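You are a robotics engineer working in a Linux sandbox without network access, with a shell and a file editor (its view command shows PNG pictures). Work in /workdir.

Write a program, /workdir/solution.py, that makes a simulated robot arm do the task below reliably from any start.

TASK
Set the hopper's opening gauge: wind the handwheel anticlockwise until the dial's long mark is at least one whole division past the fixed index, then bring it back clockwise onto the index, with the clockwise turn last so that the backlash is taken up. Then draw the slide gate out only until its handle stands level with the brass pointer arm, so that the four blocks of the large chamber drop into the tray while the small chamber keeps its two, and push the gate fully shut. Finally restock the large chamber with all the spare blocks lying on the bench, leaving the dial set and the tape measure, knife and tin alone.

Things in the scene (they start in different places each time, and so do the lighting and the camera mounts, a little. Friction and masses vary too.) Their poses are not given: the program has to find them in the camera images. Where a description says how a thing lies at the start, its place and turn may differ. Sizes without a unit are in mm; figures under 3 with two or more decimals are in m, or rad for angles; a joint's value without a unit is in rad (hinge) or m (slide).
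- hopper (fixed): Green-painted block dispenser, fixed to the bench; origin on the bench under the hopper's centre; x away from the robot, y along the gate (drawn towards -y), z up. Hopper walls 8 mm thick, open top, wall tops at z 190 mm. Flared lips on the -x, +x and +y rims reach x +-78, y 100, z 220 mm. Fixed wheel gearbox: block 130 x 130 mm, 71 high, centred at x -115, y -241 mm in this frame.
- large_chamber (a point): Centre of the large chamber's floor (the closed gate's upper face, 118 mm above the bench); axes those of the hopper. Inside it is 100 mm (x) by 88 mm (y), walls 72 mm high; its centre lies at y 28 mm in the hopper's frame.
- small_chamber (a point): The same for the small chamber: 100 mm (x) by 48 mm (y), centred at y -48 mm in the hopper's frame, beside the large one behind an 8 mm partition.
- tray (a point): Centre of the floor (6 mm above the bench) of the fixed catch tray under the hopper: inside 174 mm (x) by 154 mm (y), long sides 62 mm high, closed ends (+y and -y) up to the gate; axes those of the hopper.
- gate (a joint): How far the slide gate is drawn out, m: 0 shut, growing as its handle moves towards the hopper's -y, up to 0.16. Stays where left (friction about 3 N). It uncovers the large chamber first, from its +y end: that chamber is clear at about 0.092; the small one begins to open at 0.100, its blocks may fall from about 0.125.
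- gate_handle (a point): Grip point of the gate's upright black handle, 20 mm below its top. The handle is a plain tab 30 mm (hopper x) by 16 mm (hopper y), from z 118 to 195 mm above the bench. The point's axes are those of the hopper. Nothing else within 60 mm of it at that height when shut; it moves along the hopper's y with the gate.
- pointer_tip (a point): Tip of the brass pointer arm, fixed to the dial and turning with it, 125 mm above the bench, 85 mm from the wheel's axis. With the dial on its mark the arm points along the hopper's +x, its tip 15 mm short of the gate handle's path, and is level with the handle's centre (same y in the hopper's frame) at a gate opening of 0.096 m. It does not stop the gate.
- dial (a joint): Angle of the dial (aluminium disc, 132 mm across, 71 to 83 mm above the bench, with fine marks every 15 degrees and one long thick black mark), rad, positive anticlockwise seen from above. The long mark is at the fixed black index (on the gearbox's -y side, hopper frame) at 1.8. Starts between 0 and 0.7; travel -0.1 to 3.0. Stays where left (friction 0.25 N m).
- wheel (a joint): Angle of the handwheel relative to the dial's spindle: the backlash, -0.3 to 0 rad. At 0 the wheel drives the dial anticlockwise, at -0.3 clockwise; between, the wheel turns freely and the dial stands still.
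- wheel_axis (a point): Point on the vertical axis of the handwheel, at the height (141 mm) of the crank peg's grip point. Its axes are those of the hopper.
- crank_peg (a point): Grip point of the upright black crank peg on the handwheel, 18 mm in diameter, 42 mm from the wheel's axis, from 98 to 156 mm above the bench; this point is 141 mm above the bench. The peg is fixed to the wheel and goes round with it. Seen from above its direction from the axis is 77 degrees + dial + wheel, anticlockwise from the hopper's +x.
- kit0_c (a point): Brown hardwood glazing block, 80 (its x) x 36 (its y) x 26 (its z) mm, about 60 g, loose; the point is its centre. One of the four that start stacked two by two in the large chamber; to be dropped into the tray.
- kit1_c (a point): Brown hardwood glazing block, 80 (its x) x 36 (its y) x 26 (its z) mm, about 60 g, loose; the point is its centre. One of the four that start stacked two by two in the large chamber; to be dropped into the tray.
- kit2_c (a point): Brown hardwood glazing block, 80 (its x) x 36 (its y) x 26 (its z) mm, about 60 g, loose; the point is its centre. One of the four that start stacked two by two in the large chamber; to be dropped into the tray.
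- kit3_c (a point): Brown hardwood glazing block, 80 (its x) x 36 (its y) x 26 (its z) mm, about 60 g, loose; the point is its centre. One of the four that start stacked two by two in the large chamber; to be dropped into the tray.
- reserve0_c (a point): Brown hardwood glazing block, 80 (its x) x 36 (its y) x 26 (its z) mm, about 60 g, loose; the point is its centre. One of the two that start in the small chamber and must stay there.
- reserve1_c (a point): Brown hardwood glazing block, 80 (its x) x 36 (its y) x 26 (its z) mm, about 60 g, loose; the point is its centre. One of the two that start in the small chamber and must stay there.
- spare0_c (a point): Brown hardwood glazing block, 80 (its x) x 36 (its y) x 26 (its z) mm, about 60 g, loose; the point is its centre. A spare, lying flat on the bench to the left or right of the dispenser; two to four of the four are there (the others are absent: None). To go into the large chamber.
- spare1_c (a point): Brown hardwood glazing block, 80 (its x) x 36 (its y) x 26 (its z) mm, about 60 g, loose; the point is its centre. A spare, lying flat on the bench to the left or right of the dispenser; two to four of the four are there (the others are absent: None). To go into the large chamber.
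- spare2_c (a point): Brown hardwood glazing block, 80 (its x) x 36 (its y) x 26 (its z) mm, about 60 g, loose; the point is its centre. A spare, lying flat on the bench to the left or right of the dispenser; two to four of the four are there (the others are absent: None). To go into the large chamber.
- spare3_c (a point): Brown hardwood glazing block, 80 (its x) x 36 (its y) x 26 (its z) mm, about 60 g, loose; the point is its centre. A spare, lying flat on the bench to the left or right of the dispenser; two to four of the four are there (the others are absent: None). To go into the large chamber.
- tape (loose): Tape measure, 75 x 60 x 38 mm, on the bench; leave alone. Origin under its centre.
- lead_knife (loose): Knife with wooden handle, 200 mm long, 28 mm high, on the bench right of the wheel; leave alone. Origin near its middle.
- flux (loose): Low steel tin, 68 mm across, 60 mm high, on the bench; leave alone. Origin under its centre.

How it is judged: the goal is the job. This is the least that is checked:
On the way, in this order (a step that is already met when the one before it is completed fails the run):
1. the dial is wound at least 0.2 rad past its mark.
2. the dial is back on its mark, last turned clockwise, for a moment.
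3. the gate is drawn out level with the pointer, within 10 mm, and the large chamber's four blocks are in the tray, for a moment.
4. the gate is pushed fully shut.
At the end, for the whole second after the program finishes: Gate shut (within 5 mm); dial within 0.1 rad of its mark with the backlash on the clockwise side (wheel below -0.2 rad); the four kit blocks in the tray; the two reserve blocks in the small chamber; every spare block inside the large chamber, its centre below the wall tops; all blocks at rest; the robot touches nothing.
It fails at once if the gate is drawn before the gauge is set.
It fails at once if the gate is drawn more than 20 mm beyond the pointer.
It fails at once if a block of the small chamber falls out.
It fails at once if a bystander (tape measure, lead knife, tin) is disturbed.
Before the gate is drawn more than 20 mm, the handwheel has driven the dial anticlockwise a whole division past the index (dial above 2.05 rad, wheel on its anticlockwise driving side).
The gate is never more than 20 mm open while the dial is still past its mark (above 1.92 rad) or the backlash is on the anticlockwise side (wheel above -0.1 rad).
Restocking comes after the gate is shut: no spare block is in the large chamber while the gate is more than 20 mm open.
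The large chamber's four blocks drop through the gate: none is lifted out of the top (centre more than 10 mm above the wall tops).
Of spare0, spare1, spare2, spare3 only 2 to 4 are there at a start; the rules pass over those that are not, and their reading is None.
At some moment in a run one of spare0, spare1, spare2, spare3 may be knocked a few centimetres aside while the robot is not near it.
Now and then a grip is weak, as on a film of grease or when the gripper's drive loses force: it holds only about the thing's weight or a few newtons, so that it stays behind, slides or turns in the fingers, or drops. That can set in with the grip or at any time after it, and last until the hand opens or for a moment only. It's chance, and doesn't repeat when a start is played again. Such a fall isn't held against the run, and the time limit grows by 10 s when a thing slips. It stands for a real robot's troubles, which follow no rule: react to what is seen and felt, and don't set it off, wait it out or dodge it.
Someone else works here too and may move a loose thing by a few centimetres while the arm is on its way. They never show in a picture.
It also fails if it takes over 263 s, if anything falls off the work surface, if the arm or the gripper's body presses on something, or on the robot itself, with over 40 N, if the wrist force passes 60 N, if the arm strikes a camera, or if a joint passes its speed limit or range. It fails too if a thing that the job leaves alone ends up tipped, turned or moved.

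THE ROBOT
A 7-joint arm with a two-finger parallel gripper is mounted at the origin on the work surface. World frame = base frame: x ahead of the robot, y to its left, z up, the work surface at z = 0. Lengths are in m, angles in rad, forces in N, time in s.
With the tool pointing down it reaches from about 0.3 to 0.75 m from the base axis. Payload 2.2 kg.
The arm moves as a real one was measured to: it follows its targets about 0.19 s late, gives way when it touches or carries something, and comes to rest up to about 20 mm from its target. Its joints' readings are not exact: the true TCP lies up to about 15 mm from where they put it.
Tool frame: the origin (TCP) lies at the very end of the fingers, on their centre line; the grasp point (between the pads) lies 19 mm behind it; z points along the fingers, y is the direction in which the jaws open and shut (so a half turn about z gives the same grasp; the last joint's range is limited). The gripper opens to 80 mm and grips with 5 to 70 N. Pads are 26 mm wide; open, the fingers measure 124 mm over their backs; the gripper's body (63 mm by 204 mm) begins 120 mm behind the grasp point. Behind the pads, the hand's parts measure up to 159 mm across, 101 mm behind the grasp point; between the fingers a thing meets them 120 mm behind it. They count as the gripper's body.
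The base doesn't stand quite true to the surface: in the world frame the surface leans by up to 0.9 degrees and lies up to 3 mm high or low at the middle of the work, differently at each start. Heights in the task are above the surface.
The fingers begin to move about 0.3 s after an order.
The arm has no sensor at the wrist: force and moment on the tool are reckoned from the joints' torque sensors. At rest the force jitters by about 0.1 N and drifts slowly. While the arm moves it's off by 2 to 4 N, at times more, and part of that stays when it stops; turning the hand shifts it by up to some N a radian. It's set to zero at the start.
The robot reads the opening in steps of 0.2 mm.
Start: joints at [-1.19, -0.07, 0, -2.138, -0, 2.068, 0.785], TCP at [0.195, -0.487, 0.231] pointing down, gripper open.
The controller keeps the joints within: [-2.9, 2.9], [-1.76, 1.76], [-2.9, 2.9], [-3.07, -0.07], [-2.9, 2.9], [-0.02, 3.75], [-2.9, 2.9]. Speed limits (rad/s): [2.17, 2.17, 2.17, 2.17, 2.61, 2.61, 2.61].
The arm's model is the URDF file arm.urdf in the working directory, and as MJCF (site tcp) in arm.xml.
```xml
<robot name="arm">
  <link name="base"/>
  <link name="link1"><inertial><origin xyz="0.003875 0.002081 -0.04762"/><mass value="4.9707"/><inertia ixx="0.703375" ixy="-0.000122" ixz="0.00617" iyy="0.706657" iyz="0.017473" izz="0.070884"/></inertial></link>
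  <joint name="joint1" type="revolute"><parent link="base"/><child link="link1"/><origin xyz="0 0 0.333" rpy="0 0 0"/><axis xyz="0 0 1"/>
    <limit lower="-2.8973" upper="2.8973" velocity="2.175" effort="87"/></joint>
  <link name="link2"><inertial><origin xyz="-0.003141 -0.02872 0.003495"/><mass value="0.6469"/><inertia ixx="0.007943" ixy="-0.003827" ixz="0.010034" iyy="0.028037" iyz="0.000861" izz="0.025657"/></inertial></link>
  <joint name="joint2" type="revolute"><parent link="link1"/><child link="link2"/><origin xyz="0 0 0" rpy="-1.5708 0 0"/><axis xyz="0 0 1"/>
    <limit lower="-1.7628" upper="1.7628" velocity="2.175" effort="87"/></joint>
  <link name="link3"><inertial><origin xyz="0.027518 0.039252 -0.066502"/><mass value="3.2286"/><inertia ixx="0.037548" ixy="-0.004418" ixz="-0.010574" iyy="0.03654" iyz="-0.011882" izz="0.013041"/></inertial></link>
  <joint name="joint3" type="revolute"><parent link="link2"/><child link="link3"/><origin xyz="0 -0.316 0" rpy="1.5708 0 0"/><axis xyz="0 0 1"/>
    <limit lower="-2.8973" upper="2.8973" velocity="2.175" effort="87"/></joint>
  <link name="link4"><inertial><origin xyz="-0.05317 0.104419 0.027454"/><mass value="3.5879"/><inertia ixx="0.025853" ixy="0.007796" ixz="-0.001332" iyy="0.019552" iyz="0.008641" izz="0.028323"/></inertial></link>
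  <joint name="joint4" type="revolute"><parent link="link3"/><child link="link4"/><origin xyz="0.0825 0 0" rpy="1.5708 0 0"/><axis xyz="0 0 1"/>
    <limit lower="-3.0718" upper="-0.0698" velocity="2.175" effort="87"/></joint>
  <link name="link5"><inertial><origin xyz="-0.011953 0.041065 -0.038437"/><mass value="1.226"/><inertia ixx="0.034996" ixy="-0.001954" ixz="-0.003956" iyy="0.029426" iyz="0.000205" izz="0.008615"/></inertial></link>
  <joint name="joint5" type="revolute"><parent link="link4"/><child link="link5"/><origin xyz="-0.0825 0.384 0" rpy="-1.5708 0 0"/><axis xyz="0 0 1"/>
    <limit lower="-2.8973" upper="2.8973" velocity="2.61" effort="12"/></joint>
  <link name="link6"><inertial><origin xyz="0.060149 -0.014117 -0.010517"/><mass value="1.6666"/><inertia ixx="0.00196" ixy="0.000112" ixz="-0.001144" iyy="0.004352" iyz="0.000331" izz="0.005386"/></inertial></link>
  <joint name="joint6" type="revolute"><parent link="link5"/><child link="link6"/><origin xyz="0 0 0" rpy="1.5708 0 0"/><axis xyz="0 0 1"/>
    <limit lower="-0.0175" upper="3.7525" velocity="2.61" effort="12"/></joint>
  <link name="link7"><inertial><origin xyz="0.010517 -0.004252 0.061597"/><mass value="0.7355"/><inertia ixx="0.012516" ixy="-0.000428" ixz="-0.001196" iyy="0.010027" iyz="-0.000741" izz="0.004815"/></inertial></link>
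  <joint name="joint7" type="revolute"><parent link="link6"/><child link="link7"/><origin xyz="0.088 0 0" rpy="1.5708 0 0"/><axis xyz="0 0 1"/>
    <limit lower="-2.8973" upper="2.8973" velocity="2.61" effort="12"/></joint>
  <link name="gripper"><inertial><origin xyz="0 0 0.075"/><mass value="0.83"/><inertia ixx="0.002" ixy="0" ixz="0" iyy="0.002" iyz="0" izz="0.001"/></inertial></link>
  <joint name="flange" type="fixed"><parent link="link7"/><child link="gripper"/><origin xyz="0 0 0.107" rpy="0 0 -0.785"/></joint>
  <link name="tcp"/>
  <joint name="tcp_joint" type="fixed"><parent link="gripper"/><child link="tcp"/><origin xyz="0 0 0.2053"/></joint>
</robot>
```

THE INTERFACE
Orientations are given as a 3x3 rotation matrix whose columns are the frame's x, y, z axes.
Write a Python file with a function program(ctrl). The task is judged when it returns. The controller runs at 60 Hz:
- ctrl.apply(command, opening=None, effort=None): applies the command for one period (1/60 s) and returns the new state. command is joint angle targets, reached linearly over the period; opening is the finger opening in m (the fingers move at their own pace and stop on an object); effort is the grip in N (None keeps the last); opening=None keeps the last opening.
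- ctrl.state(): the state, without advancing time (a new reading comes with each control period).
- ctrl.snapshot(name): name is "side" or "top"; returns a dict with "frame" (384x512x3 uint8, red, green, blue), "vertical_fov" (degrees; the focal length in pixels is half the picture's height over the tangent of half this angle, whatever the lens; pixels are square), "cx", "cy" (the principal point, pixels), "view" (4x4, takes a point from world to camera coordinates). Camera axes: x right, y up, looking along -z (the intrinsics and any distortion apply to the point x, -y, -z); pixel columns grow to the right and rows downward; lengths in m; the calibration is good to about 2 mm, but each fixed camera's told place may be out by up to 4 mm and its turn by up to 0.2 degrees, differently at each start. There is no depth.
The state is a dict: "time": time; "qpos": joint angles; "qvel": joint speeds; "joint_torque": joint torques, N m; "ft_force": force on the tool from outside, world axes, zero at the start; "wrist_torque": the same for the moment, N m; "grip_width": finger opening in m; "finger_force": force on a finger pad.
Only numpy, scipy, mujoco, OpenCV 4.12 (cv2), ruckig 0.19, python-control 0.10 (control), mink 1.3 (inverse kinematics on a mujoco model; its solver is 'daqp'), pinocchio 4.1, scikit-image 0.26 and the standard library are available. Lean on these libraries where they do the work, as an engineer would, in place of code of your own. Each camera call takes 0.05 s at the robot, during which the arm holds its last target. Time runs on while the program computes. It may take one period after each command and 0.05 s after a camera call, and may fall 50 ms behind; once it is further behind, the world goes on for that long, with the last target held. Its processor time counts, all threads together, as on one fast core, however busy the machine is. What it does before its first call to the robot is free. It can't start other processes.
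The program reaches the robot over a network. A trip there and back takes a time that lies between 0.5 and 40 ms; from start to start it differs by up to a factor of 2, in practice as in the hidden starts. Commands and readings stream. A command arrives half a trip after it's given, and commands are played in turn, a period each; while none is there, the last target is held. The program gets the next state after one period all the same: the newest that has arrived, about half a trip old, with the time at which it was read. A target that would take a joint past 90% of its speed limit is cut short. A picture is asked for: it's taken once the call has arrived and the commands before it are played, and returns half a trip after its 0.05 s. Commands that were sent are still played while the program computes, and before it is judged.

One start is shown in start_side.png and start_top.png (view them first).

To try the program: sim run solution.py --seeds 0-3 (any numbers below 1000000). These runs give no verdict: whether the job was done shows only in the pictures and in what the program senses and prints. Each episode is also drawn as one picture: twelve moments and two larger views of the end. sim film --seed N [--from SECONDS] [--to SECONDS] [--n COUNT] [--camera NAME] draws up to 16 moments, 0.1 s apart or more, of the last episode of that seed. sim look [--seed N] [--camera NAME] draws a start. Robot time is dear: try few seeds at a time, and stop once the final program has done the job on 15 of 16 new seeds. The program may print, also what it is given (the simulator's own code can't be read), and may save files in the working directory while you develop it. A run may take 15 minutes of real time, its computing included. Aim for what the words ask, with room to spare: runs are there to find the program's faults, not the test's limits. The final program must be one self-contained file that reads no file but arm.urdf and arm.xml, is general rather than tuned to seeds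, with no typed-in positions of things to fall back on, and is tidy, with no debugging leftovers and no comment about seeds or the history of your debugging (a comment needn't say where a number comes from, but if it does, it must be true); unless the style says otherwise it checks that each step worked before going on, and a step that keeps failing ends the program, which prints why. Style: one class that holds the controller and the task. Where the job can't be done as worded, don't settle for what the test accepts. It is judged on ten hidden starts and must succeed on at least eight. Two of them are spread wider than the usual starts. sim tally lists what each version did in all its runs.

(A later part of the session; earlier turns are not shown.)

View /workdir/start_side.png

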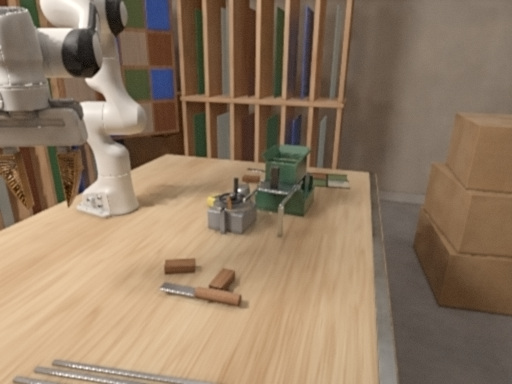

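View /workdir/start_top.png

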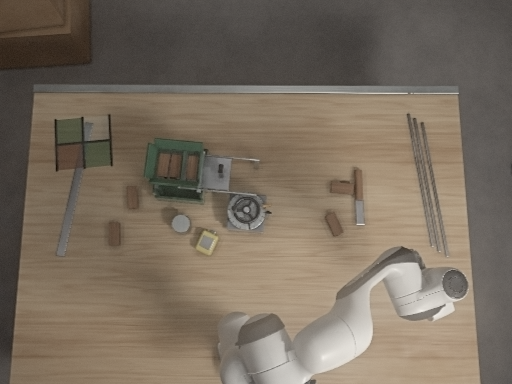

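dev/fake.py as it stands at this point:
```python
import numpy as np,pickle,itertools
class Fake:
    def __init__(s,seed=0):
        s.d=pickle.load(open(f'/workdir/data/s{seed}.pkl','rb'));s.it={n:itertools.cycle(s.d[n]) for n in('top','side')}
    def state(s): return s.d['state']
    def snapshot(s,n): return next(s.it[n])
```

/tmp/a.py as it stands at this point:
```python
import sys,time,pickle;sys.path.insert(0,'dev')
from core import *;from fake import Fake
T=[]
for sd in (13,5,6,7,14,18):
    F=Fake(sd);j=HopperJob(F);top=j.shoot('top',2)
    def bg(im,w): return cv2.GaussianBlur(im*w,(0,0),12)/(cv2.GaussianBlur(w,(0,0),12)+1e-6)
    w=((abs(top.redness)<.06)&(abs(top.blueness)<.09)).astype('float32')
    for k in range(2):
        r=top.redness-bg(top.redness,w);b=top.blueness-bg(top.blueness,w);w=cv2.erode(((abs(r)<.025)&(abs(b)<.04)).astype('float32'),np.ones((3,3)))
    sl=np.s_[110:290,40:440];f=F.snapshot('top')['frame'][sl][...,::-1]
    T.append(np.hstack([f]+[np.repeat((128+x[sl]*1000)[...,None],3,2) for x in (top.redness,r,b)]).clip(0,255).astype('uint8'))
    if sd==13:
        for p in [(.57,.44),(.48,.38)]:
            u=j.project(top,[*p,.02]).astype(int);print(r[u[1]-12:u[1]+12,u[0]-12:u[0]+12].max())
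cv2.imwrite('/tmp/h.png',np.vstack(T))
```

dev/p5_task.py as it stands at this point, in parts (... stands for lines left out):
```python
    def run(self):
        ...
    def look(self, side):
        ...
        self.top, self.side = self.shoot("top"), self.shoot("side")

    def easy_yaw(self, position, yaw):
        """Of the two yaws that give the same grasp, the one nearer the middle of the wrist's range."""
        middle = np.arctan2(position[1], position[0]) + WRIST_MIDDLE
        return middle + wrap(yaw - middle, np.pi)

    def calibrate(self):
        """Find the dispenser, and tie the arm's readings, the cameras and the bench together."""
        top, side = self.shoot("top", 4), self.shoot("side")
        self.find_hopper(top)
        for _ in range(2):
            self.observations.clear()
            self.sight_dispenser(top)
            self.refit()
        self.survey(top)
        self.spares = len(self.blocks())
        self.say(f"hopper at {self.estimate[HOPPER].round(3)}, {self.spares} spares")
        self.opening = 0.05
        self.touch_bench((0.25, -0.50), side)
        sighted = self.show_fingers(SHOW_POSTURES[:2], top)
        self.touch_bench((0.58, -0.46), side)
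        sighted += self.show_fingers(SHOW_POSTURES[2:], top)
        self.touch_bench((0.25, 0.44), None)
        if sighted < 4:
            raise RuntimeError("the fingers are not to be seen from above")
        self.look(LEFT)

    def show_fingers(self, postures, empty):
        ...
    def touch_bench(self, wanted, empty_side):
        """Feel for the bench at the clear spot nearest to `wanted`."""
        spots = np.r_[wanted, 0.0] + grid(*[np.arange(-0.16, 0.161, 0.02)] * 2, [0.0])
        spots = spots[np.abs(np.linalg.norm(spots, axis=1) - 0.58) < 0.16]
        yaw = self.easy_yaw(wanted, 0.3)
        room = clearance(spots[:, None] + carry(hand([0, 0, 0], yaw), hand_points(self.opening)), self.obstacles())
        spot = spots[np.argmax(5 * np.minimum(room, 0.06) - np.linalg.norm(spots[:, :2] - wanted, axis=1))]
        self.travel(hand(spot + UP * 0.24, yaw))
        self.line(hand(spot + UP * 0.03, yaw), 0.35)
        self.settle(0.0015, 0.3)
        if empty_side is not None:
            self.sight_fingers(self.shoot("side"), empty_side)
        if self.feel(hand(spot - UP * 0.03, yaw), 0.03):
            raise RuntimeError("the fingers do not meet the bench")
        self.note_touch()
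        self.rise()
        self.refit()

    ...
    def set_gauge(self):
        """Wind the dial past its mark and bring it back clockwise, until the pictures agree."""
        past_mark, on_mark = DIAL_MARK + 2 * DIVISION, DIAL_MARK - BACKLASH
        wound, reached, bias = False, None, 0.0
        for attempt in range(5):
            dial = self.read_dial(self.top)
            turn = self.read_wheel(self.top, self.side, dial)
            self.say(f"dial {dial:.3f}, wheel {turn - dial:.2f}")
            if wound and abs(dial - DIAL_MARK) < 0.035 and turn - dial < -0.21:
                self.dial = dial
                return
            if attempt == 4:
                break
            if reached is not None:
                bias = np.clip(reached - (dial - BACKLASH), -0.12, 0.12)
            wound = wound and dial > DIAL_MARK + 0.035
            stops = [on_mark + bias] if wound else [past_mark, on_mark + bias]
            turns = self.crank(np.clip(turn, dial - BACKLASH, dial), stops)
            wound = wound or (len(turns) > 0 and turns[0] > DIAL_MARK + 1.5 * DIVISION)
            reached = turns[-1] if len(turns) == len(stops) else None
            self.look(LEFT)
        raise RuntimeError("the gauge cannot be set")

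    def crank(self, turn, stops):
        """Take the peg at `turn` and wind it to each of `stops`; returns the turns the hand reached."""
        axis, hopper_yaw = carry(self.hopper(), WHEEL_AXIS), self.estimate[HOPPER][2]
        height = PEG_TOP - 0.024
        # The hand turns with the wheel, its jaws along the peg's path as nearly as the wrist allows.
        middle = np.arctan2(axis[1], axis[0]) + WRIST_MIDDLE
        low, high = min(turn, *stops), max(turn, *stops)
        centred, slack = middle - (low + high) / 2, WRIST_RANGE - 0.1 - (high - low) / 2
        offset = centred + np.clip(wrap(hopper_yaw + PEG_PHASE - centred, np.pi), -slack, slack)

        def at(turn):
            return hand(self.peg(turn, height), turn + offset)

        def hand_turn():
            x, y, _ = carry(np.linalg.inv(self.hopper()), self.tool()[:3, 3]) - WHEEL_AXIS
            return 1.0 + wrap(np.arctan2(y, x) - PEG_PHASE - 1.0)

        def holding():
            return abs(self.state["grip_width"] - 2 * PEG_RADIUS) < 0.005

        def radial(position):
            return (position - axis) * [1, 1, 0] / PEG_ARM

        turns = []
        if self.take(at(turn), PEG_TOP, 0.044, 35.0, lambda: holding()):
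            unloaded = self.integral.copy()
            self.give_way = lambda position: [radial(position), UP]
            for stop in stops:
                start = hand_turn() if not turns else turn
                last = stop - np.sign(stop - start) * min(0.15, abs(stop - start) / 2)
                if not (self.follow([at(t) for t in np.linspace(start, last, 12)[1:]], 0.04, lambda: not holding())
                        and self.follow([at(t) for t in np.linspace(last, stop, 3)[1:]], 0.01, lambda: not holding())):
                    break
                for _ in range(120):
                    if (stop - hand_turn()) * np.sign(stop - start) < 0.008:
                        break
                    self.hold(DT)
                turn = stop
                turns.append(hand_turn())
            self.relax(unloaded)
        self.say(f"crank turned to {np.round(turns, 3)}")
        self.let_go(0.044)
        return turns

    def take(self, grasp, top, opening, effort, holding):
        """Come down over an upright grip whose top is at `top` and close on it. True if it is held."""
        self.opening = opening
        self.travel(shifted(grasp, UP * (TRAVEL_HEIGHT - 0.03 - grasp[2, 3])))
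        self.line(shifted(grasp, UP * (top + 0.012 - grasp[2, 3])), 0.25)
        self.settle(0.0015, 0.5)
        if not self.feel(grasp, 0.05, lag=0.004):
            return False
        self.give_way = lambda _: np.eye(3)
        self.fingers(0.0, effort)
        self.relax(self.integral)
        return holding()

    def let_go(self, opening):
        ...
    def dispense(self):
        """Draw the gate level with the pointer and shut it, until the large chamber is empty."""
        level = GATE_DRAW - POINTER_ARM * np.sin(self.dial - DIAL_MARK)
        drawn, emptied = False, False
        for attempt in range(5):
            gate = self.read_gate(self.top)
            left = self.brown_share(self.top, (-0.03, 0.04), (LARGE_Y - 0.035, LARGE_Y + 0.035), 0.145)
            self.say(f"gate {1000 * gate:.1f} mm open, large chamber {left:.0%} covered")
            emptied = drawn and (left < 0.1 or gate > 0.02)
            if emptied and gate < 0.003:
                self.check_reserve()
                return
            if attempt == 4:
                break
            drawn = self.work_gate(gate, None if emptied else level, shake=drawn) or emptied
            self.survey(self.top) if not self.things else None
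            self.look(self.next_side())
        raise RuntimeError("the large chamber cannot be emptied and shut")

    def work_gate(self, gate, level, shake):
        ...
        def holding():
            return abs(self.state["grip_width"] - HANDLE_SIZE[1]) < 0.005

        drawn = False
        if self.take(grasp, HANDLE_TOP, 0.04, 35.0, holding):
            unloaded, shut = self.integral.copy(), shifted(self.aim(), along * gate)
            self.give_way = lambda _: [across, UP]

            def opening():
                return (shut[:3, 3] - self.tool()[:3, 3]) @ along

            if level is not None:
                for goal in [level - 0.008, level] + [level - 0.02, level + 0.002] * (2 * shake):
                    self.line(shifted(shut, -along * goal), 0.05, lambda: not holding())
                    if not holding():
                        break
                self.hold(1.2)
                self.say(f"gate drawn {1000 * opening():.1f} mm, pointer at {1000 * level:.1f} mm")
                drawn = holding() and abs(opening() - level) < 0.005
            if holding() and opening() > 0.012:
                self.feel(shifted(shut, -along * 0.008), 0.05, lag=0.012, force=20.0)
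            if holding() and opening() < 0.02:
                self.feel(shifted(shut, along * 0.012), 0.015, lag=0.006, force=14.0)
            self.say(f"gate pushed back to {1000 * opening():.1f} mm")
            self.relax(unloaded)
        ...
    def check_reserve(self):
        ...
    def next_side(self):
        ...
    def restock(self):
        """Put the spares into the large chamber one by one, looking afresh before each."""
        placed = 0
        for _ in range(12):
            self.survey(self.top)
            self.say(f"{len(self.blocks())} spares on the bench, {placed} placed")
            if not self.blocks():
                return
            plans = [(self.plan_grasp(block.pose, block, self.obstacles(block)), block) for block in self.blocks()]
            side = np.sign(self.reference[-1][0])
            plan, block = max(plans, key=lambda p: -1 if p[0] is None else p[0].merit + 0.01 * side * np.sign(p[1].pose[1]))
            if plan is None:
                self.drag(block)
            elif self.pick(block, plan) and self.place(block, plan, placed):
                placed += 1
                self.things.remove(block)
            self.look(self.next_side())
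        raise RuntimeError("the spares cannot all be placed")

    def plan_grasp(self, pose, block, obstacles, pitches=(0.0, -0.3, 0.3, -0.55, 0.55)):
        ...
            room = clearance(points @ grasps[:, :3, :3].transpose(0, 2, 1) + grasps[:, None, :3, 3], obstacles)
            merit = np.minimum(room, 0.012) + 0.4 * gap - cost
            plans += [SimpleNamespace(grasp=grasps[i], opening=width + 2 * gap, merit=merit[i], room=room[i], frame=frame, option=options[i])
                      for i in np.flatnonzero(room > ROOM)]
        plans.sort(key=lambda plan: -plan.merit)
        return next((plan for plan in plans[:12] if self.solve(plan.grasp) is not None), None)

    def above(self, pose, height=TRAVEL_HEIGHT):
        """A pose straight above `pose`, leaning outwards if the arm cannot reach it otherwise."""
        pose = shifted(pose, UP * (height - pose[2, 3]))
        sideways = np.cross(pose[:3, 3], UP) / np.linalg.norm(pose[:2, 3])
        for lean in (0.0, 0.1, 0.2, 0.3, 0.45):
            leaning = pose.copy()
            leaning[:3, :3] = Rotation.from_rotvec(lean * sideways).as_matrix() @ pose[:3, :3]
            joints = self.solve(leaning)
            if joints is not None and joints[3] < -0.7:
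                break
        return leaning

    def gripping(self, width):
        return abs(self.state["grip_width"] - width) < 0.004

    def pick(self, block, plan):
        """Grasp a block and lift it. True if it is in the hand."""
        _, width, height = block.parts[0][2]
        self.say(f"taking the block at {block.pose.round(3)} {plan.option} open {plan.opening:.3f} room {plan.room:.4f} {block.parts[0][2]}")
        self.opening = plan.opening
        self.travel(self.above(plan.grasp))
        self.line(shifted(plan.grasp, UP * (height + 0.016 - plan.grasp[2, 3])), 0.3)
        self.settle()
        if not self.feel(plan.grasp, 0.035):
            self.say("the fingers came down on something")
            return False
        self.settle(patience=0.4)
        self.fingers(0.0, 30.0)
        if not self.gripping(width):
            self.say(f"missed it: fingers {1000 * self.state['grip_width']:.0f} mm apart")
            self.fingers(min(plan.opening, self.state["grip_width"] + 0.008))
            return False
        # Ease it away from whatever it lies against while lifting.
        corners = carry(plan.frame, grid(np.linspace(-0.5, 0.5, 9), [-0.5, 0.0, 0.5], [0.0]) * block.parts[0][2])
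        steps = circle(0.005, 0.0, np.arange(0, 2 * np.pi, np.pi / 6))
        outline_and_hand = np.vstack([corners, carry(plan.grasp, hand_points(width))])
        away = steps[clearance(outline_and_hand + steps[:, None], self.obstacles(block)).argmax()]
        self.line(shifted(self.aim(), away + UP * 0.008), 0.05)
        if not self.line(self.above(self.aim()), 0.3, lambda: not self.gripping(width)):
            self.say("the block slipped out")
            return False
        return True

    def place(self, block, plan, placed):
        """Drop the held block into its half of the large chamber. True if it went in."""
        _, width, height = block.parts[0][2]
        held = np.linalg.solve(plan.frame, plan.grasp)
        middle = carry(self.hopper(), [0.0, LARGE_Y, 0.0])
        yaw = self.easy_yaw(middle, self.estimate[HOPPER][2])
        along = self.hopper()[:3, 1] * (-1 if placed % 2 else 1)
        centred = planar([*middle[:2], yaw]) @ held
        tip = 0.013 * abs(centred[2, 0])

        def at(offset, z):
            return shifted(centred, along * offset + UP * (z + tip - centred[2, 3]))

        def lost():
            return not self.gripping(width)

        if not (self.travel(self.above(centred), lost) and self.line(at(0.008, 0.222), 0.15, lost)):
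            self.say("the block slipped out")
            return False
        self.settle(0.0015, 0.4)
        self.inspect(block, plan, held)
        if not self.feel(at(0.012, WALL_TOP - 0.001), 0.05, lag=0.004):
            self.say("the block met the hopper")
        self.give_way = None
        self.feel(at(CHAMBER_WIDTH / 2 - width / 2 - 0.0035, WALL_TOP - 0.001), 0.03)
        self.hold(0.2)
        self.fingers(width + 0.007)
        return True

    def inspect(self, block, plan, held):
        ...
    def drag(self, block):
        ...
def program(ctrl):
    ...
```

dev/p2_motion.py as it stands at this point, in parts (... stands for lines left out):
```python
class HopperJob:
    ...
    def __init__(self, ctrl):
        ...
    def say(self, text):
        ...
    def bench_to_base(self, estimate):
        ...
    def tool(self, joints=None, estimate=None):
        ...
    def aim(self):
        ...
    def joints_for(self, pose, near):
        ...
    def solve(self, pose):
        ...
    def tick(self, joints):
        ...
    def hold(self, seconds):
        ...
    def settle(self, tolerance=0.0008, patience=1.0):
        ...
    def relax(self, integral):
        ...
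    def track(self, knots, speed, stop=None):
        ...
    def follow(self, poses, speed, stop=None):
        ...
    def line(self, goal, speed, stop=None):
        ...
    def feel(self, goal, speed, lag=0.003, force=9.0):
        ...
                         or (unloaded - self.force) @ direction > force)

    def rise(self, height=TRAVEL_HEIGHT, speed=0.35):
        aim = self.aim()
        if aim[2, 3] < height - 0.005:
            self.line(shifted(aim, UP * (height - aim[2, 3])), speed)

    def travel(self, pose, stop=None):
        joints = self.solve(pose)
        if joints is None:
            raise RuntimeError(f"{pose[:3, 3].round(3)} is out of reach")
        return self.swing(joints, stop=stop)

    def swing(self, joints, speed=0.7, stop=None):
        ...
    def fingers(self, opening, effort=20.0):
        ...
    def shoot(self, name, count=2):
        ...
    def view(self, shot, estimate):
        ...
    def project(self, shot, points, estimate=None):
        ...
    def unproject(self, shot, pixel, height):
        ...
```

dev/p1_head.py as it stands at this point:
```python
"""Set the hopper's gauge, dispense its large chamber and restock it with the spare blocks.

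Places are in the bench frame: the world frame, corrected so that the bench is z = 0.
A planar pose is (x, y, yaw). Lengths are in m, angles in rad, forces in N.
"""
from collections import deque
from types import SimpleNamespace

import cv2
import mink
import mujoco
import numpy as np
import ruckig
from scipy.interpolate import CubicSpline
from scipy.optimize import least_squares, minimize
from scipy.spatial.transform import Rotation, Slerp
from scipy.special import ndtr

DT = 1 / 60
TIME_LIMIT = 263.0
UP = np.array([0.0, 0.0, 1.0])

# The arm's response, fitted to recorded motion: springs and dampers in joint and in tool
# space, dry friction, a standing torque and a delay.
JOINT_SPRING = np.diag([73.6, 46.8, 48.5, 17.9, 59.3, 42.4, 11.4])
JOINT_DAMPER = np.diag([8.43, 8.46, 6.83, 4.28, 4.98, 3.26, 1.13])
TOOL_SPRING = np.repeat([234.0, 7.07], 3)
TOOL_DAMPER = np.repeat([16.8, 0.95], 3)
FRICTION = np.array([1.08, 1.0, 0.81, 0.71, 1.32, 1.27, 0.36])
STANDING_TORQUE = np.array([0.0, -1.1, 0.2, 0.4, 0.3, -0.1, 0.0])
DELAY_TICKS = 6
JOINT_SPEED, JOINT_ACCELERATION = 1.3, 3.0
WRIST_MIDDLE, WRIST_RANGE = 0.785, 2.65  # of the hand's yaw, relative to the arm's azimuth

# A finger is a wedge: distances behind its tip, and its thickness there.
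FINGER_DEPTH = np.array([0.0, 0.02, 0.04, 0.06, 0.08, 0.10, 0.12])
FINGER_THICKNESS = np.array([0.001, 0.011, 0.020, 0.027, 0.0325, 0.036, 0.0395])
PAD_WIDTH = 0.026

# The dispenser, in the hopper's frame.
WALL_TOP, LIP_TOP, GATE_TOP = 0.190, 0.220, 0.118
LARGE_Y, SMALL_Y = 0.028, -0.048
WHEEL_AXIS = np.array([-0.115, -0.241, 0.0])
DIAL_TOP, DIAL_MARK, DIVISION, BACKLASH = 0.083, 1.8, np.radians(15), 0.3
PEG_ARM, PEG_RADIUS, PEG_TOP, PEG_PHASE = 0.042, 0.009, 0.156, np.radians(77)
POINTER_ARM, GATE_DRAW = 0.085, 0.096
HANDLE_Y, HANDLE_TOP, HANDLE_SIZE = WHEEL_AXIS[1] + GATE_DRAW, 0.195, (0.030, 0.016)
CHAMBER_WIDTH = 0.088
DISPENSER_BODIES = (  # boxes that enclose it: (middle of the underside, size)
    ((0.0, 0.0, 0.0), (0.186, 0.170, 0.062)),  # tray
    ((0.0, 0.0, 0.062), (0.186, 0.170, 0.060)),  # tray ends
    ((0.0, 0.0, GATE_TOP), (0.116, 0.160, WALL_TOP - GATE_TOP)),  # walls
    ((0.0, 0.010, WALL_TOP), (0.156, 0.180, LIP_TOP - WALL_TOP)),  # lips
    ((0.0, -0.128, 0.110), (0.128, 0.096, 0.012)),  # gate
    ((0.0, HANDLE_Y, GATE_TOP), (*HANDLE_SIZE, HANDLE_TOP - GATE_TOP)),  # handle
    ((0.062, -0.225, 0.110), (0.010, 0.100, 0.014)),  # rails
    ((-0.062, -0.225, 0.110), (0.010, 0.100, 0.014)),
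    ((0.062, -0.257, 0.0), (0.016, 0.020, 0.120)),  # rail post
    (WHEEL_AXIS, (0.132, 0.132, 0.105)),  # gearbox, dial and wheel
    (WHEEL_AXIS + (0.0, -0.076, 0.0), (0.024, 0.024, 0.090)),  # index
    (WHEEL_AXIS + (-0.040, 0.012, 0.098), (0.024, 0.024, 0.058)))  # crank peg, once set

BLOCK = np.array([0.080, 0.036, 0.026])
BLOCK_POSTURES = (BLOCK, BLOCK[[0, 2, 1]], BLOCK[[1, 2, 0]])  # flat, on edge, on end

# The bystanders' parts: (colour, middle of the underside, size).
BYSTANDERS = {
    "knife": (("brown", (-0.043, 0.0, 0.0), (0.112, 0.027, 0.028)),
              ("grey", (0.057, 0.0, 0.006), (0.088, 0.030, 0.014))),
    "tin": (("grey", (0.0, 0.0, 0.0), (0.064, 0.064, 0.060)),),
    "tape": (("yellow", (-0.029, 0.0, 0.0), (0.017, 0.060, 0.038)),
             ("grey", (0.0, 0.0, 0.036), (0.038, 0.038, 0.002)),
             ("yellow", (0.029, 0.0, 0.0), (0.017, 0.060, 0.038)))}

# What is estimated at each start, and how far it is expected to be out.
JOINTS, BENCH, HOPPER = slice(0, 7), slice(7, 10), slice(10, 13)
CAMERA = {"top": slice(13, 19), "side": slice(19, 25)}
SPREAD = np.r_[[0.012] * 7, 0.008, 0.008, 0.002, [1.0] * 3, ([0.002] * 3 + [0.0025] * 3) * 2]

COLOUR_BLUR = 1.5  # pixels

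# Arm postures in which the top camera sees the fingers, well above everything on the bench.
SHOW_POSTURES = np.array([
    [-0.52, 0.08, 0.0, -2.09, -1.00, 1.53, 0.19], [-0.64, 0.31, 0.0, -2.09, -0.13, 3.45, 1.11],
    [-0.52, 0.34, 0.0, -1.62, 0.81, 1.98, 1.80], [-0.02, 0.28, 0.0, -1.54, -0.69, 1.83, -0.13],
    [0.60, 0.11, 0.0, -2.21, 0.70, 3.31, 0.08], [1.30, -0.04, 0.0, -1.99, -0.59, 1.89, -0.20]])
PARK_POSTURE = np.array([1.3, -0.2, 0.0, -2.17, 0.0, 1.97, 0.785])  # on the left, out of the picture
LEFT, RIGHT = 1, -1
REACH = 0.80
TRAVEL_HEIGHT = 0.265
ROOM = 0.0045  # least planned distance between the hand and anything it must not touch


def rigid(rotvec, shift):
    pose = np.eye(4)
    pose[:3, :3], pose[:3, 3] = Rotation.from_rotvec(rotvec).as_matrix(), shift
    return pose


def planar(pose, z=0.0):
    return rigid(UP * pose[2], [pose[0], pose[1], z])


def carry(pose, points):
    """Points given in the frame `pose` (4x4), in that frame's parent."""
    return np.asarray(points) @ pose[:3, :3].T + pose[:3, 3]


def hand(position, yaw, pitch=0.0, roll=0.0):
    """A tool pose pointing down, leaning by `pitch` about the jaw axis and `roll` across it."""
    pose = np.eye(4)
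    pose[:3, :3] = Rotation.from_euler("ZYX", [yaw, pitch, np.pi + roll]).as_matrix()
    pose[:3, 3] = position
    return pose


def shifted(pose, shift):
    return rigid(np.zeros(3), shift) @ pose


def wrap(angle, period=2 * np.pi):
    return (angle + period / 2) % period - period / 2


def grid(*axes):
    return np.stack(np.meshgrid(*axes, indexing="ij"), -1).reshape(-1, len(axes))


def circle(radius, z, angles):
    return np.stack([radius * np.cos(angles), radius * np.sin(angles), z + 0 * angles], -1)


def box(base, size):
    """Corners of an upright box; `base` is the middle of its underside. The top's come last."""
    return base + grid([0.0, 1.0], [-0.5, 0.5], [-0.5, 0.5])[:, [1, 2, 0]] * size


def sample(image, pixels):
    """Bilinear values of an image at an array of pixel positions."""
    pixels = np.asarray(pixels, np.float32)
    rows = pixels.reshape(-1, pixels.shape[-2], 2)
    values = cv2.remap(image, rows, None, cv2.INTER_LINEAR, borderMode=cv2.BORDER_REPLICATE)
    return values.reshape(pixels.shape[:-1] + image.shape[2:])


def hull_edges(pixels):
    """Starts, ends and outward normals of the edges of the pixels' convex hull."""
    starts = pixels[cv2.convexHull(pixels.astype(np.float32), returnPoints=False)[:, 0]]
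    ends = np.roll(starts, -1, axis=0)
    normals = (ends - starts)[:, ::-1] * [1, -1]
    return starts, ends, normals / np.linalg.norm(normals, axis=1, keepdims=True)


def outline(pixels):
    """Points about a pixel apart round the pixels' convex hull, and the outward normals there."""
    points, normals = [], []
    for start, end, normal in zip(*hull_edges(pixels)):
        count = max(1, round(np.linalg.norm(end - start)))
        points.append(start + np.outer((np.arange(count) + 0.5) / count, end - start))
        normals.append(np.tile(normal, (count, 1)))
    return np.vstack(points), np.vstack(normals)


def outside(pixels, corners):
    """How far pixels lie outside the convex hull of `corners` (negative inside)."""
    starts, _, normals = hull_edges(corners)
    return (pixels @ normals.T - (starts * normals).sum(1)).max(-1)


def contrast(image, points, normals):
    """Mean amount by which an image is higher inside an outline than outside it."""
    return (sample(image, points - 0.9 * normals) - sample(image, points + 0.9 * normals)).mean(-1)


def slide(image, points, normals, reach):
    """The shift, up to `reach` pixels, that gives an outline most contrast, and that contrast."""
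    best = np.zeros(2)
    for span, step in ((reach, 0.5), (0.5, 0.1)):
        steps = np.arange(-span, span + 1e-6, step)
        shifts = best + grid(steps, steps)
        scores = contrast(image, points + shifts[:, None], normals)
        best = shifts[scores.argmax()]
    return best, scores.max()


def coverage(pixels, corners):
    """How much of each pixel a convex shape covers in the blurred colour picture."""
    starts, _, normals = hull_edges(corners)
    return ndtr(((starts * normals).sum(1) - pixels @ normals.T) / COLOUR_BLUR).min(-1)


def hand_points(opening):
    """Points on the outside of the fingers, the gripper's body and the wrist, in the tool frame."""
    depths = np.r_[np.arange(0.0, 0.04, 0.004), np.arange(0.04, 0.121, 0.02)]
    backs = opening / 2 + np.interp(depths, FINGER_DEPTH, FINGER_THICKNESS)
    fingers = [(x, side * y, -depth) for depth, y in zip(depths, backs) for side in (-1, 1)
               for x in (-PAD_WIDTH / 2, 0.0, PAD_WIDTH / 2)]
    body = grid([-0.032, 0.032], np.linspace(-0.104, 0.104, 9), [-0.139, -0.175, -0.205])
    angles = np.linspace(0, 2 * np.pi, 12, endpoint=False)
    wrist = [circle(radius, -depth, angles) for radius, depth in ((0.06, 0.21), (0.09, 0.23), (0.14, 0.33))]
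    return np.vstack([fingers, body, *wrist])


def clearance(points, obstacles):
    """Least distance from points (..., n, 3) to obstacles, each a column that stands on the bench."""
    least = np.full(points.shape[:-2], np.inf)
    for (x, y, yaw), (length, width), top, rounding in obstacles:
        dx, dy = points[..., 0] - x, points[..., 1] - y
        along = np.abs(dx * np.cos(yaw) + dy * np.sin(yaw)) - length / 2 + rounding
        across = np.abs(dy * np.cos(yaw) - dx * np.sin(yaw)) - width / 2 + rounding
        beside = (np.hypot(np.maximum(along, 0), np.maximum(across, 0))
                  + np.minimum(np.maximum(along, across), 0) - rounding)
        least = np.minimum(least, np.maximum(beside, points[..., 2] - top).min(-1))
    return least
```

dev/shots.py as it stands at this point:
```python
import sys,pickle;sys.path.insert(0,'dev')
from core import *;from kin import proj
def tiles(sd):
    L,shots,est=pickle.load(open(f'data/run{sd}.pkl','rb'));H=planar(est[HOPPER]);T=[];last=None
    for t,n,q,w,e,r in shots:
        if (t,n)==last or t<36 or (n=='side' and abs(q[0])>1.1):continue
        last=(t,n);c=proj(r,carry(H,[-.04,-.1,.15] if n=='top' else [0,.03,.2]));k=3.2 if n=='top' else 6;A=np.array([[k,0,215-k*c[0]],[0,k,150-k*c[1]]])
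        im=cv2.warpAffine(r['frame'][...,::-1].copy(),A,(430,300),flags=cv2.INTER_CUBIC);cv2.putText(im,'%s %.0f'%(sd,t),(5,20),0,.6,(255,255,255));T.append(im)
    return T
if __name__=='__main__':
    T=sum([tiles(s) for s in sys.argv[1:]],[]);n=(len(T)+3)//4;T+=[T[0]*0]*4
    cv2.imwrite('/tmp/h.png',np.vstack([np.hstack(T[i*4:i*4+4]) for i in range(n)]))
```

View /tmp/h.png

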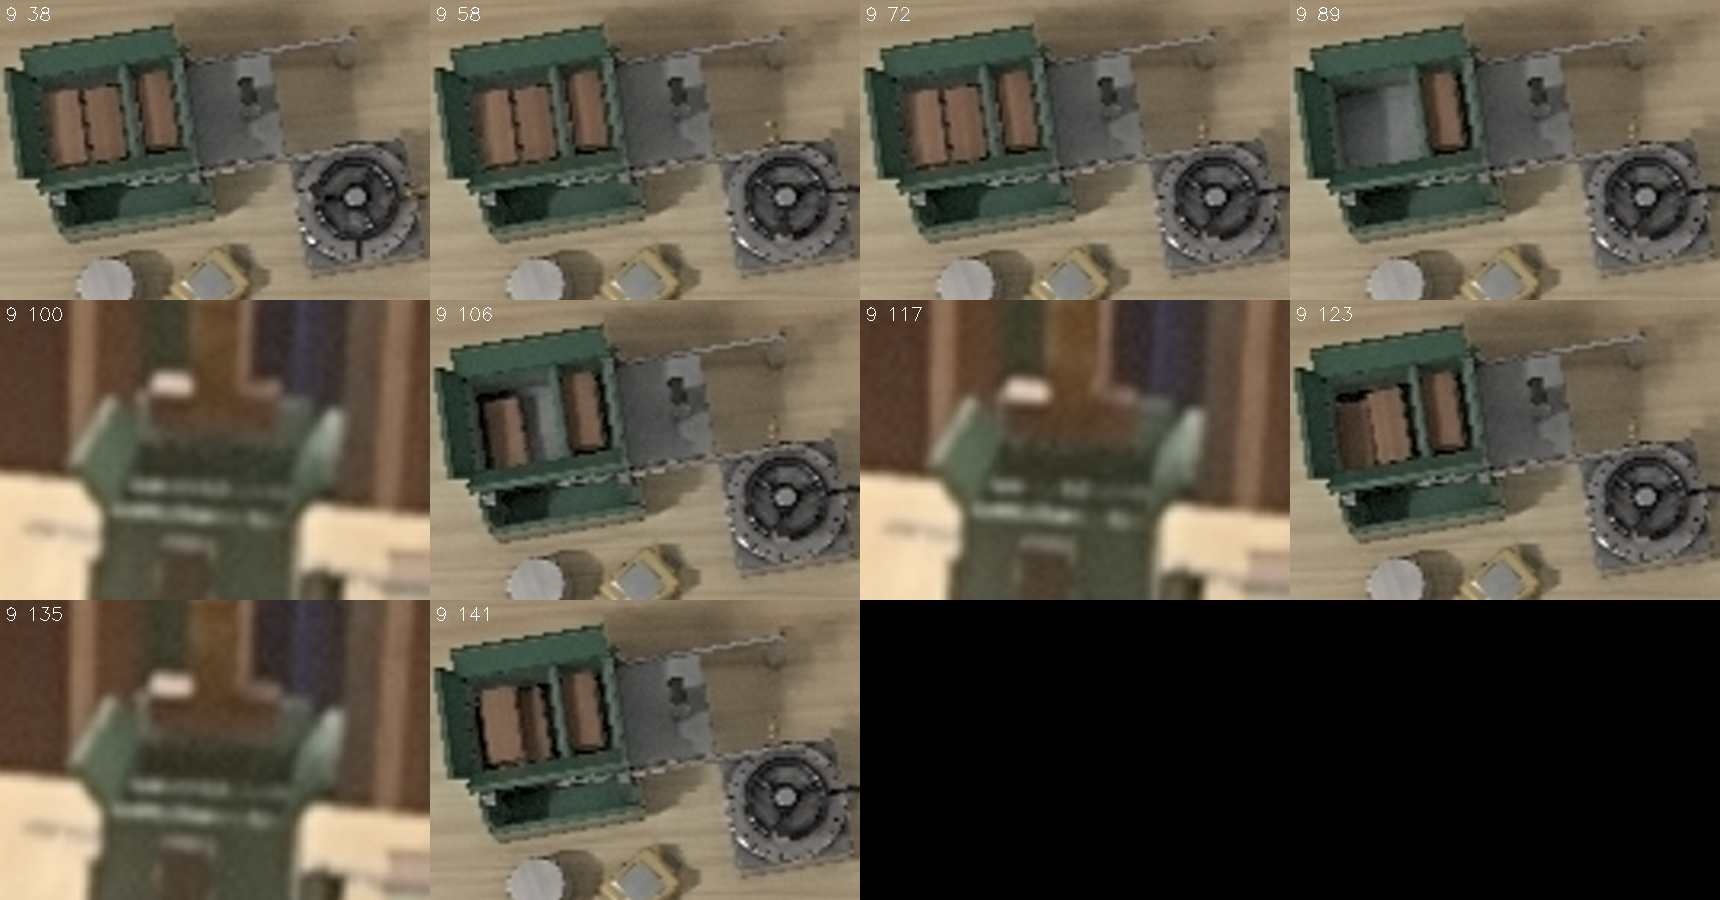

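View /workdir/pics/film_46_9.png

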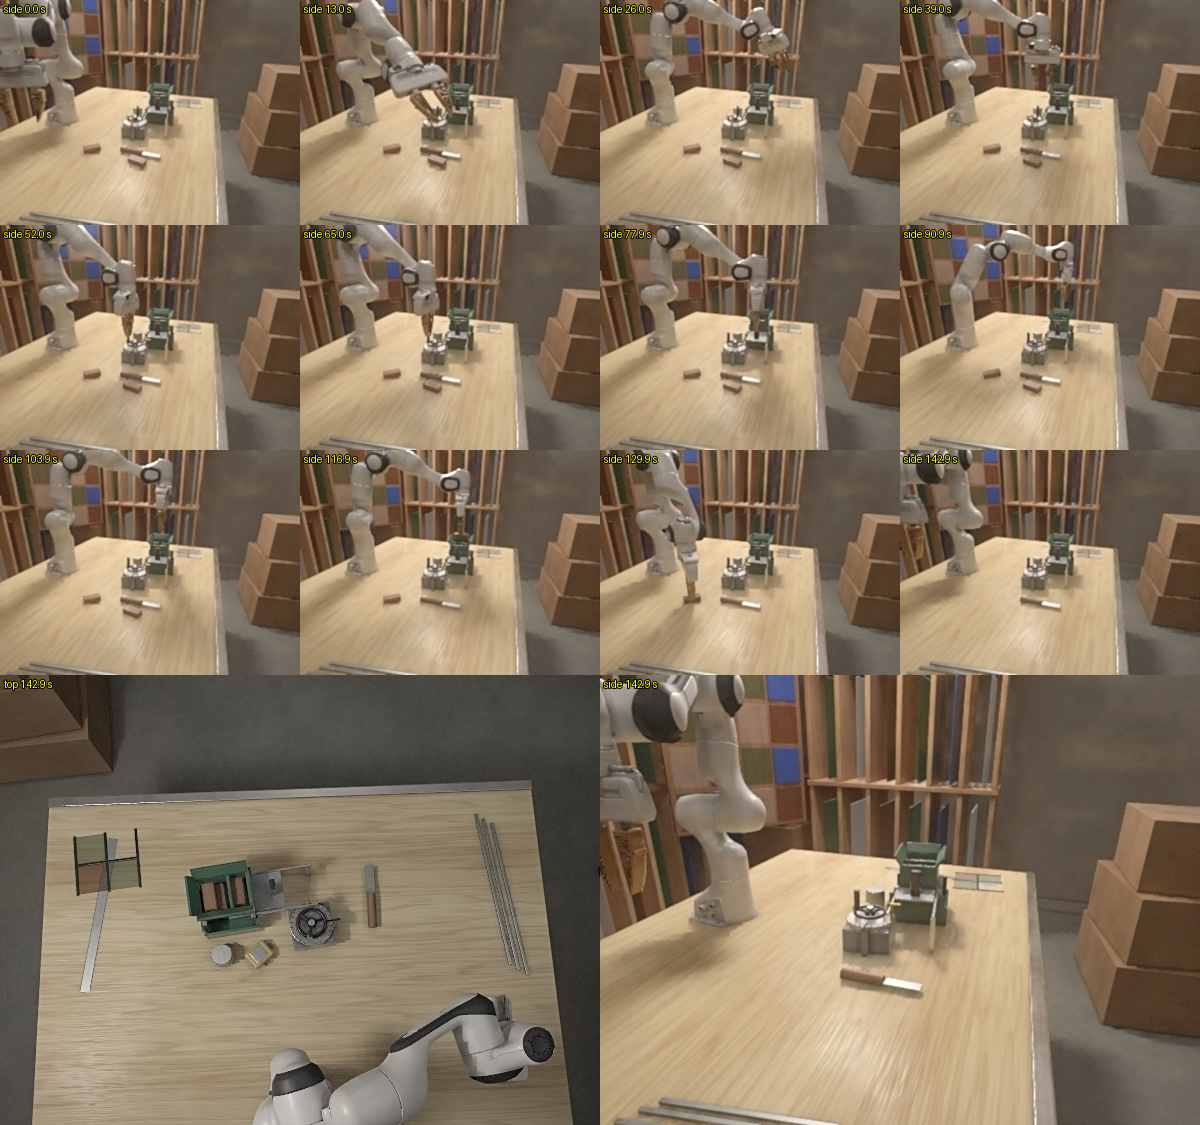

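```bash
cd /workdir; python - <<'E'
s=open('dev/p5_task.py').read()
a=s.index("            for stop in stops:");b=s.index("            self.relax(unloaded)\n        self.say(f\"crank")
s=s[:a]+'''            for stop in stops:
                start = hand_turn()
                sense = np.sign(stop - start)
                if abs(stop - start) > 0.15:
                    self.follow([at(t) for t in np.linspace(start, stop - 0.08 * sense, 12)[1:]], 0.04, lambda: not holding())
                    start = stop - 0.08 * sense
                # The arm gives under the dial's friction: aim beyond, and stop on the angle reached.
                if holding():
                    self.follow([at(t) for t in np.linspace(start, stop + 0.25 * sense, 4)[1:]], 0.005,
                                lambda: not holding() or (stop - hand_turn()) * sense < 0.008)
                if not holding():
                    break
                self.hold(0.15)
                turns.append(hand_turn())
'''+s[b:]
s=s.replace("lambda: holding()):","holding):").replace("self.travel(shifted(grasp, UP * (TRAVEL_HEIGHT - 0.03 - grasp[2, 3])))","self.travel(self.above(grasp))")
s=s.replace("turn - dial < -0.21","turn - dial < -0.17").replace("            self.survey(self.top) if not self.things else None\n","")
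s=s.replace("            self.sight_dispenser(top)\n            self.refit()\n        self.survey(top)","            self.sight_dispenser(top)\n            self.refit()\n        self.sight_hopper_sides(side)\n        self.survey(top)")
a=s.index("    def above(");b=s.index("    def gripping(")
above=s[a:b];s=s[:a]+s[b:]
a=s.index("    def place(");b=s.index("    def drag(")
s=s[:a]+'''    def place(self, block, plan, half):
        """Drop the held block into one half (+1 or -1 along y) of the large chamber. True if it went in."""
        size = block.parts[0][2]
        middle = carry(self.hopper(), [0.0, LARGE_Y, 0.0])
        frame = planar([*middle[:2], self.easy_yaw(middle, self.estimate[HOPPER][2])])
        held = np.linalg.solve(plan.frame, plan.grasp)  # the tool's pose in the block's frame

        def at(gap, tips):
            """The block level and `gap` from the wall, with the fingertips at height `tips`."""
            pose = frame @ held
            beside = half * (CHAMBER_WIDTH / 2 - size[1] / 2 - gap) * self.hopper()[:3, 1]
            return shifted(pose, beside + UP * (tips + PAD_WIDTH / 2 * abs(pose[2, 0]) - pose[2, 3]))

        def lost():
            return not self.gripping(size[1])

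        self.travel(self.above(at(0.008, WALL_TOP)), lost)
        for tips in (LIP_TOP + 0.006, LIP_TOP - 0.012):
            if not lost():
                self.line(at(0.008, tips), 0.15, lost)
                self.settle(0.0015, 0.3)
            if lost():
                self.say("the block slipped out")
                return False
            seen = self.inspect(held, size)
            change = np.linalg.solve(held, seen)
            if np.linalg.norm(change[:3, 3]) < 0.005 and abs(change[0, 2]) < 0.15:
                break
            self.say("the block sits differently in the fingers than planned")
            held = seen
            if abs(held[2, 0]) > 0.65 or self.solve(at(0.008, WALL_TOP)) is None:
                self.put_back(plan, held, size)
                return False
            self.line(at(0.008, self.aim()[2, 3]), 0.1, lost)
        if not self.feel(at(0.007, WALL_TOP - 0.001), 0.06, lag=0.004):
            self.say("the block met the hopper")
        self.feel(at(0.0035, self.aim()[2, 3] - PAD_WIDTH / 2 * abs(self.aim()[2, 0])), 0.03)
        self.fingers(size[1] + 0.007)
        return True

    def inspect(self, held, size):
        """The tool's pose in the held block's frame, as seen from the side against the green lip."""
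        shot, tool = self.shoot("side"), self.tool()
        pixels = self.project(shot, tool[:3, 3]).round() + grid(np.arange(-26, 27), np.arange(-12, 22))
        seen, behind = sample(shot.red, pixels), sample(self.side.red, pixels)
        wedge = grid([-PAD_WIDTH / 2, PAD_WIDTH / 2], [0.0, 1.0], [0.0, -0.06])
        wedge[:, 1] *= -0.45 * wedge[:, 2]
        fingers = np.max([coverage(pixels, self.project(shot, carry(tool, (wedge + [0, size[1] / 2, 0]) * [1, side, 1])))
                          for side in (-1, 1)], axis=0)
        corners = box((0, 0, 0), size)

        def grip(change):
            """`held`, after the block has slid along and down, and turned about the pads."""
            pivot = held[:3, 3] + UP * 0.008
            turn = rigid([0, change[2], 0], pivot + [change[0], 0, change[1]]) @ rigid(np.zeros(3), -pivot)
            return turn @ held

        def misfit(change):
            cover = coverage(pixels, self.project(shot, carry(tool @ np.linalg.inv(grip(change)), corners)))
            cover = cover * (1 - fingers)
            layers = np.column_stack([behind * (1 - fingers - cover), fingers, cover])
            return layers @ nnls(layers, seen)[0] - seen

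        guesses = grid(np.arange(-0.04, 0.041, 0.01), [0.0, 0.008], np.arange(-1.5, 1.51, 0.3))
        guess = min(guesses, key=lambda change: np.sum(misfit(change) ** 2))
        fit = least_squares(lambda change: np.r_[misfit(change), change * [0.2, 3.0, 0.1]], guess, x_scale=[0.01, 0.01, 0.3], ftol=1e-3, max_nfev=10)
        self.say(f"in hand {fit.x.round(4)} cost {2 * fit.cost:.3f} vs {np.sum(misfit(np.zeros(3)) ** 2):.3f}")
        return grip(fit.x)

    def put_back(self, plan, held, size):
        """Lay a block that hangs askew in the fingers back on the bench."""
        self.rise(TRAVEL_HEIGHT + 0.04)
        spot = self.clear_spot(plan.frame[:2, 3], 0.1)
        pose = shifted(plan.grasp, spot - plan.grasp[:3, 3])
        self.travel(self.above(pose, TRAVEL_HEIGHT + 0.04))
        self.line(shifted(pose, UP * 0.085), 0.3)
        self.fingers(0.0, 6.0)
        self.feel(shifted(pose, UP * 0.008), 0.04, lag=0.005)
        self.fingers(0.07)

'''+s[b:]
s=s.replace("self.place(block, plan, placed)","self.place(block, plan, -1 if placed % 2 else 1)")
a=s.index("        spots = np.r_[wanted");b=s.index("        self.line(hand(spot + UP * 0.03")
s=s[:a]+'''        spot = self.clear_spot(wanted, 0.09)
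        yaw = self.easy_yaw(spot, 0.3)
        self.travel(hand(spot + UP * 0.24, yaw))
'''+s[b:]
s=s.replace('''    def calibrate(self):''','''    def clear_spot(self, wanted, room):
        """The spot on the bench nearest to `wanted` with `room` all round, for fingers and hand."""
        spots = np.r_[wanted, 0.0] + grid(*[np.arange(-0.24, 0.241, 0.02)] * 2, [0.0])
        spots = spots[(np.abs(np.linalg.norm(spots, axis=1) - 0.57) < 0.16) & (spots[:, 0] > 0.22)]
        body = circle(0.11 - room / 2, 0.139 - room, np.arange(0, 2 * np.pi, np.pi / 6))
        found = clearance(spots[:, None] + np.vstack([np.zeros(3), body]), self.obstacles())
        return spots[np.argmax(10 * np.minimum(found, room) - np.linalg.norm(spots[:, :2] - wanted, axis=1))]

    def calibrate(self):''')
s=s.replace("        if not self.line(self.above(self.aim()), 0.3, lambda: not self.gripping(width)):","        if not self.rise(stop=lambda: not self.gripping(width)):")
open('dev/p5_task.py','w').write(s)
s=open('dev/p2_motion.py').read()
a=s.index("    def rise(");b=s.index("    def travel(")
s=s[:a]+above+'''    def rise(self, height=TRAVEL_HEIGHT, stop=None):
        aim = self.aim()
        return aim[2, 3] > height - 0.005 or self.line(self.above(aim, height), 0.35, stop)

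'''+s[b:]
open('dev/p2_motion.py','w').write(s)
s=open('dev/p1_head.py').read()
s=s.replace("least_squares, minimize","least_squares, nnls")
open('dev/p1_head.py','w').write(s)
s=open('dev/p3_calib.py').read()
s+='''
    def sight_hopper_sides(self, side):
        """Measure where the hopper's funnel stands in the side camera's picture."""
        funnel = np.vstack([grid([-0.078, 0.078], [-0.08, 0.08], [LIP_TOP]), grid([-0.058, 0.058], [0.1], [LIP_TOP])])
        walls = grid([-0.058, 0.058], [-0.08, 0.08], [GATE_TOP, WALL_TOP])
        edge, normals = outline(self.project(side, carry(self.hopper(), walls)))
        upright = np.abs(normals[:, 0]) > 0.9
        upright &= edge[:, 1] > self.project(side, carry(self.hopper(), [0, -0.08, WALL_TOP]))[1] - 2
        rim, rim_normals = outline(self.project(side, carry(self.hopper(), funnel)))
        upper = rim_normals[:, 1] < -0.5
        shift, strength = slide(np.clip(-side.redness, 0.0, 0.3), np.vstack([edge[upright], rim[upper]]),
                                np.vstack([normals[upright], rim_normals[upper]]), 5)
        self.dbg = shift, strength
        self.note_sighting(side, lambda x: carry(self.hopper(x), [0, 0, WALL_TOP]), shift, np.array([0.7, 1.5]))
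'''
open('dev/p3_calib.py','w').write(s)
E
cat dev/p[1-5]_*.py > dev/core.py; cat > dev/replay.py <<'E'
import sys,pickle,time;sys.path.insert(0,'dev')
from core import *;from fake import Fake
np.set_printoptions(precision=3,suppress=True,linewidth=200)
def replay(sd):
    L,shots,est=pickle.load(open(f'data/run{sd}.pkl','rb'));F=Fake(0);j=HopperJob(F);j.estimate=est;seen=set()
    for t,n,q,w,e,r in shots:
        if (t,n) in seen: continue
        seen.add((t,n));fr=iter([x[5] for x in shots if x[:2]==(t,n)]*9);F.snapshot=lambda n:next(fr);j.state=dict(time=t,qpos=q,grip_width=w)
        yield j,t,n,q
E
cat > /tmp/a.py <<'E'
import sys;sys.path.insert(0,'dev')
from replay import *
for j,t,n,q in replay(9):
    if n=='side' and (abs(q[0])>1.25 or t<1):
        j.side=j.shoot(n);j.sight_hopper_sides(j.side);print(t,j.dbg)
    elif n=='side' and t>90:
        for dx,p in ((0,0),(.02,0),(-.015,.4)):
            t0=time.time();j.inspect(hand([dx,0,.008],0,p),BLOCK)
        print(time.time()-t0)
for sd in range(20):
    F=Fake(sd);j=HopperJob(F);top=j.shoot('top',2);j.find_hopper(top);j.sight_dispenser(top);j.refit();j.sight_hopper_sides(j.shoot('side'));print(j.dbg,end=' ')
E
python /tmp/a.py
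```

```text
0.0 (array([0.7, 0.8]), np.float32(0.043841504))
37.525 (array([0.7, 0.8]), np.float32(0.04335673))
57.725 (array([0.7, 0.8]), np.float32(0.043152664))
71.5667 (array([0.7, 0.8]), np.float32(0.042981062))
88.7 (array([0.7, 0.8]), np.float32(0.043537166))
[ 99.5 s] in hand [0. 0. 0.] cost 0.409 vs 0.409
[ 99.5 s] in hand [-0.018  0.002  0.038] cost 0.369 vs 1.076
[ 99.5 s] in hand [ 0.013  0.002 -0.341] cost 0.369 vs 0.923
0.1030569076538086
105.5083 (array([0.7, 0.8]), np.float32(0.04336296))
[116.6 s] in hand [0. 0. 0.] cost 0.536 vs 0.536
[116.6 s] in hand [-0.018  0.002  0.004] cost 0.490 vs 1.283
[116.6 s] in hand [ 0.014  0.002 -0.376] cost 0.492 vs 1.150
0.10342836380004883
122.5583 (array([0.7, 0.8]), np.float32(0.04326138))
[135.3 s] in hand [0.002 0.005 0.038] cost 0.533 vs 0.618
[135.3 s] in hand [-0.018  0.005  0.038] cost 0.533 vs 1.216
[135.3 s] in hand [ 0.014  0.004 -0.35 ] cost 0.534 vs 1.111
0.11227178573608398
141.275 (array([0.7, 0.8]), np.float32(0.043530736))
(array([ 1.2, -0.5]), np.float32(0.07030772)) (array([3.7, 2.4]), np.float32(0.062189844)) (array([2.5, 0.2]), np.float32(0.067327276)) (array([2.4, 2.5]), np.float32(0.0720908)) (array([0.6, 0.3]), np.float32(0.052013915)) (array([ 2.1, -1. ]), np.float32(0.052327365)) (array([ 3.1, -0.7]), np.float32(0.069090396)) (array([-0. , -1.4]), np.float32(0.06814501)) (array([-0.2, -0.3]), np.float32(0.068738274)) (array([-1.2,  0.9]), np.float32(0.03742884)) (array([ 1.4, -0.7]), np.float32(0.04344621)) (array([2.8, 2. ]), np.float32(0.0436929)) (array([-0. , -0.5]), np.float32(0.07069417)) (array([-1. ,  0.7]), np.float32(0.05784071)) (array([-0.8,  1.5]), np.float32(0.07810483)) (array([ 1.1, -0. ]), np.float32(0.08006343)) (array([ 2.3, -0.9]), np.float32(0.077846065)) (array([2.7, 0.7]), np.float32(0.055725154)) (array([ 1.1, -2.3]), np.float32(0.07017654)) (array([-0. ,  0.1]), np.float32(0.0782534))
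```

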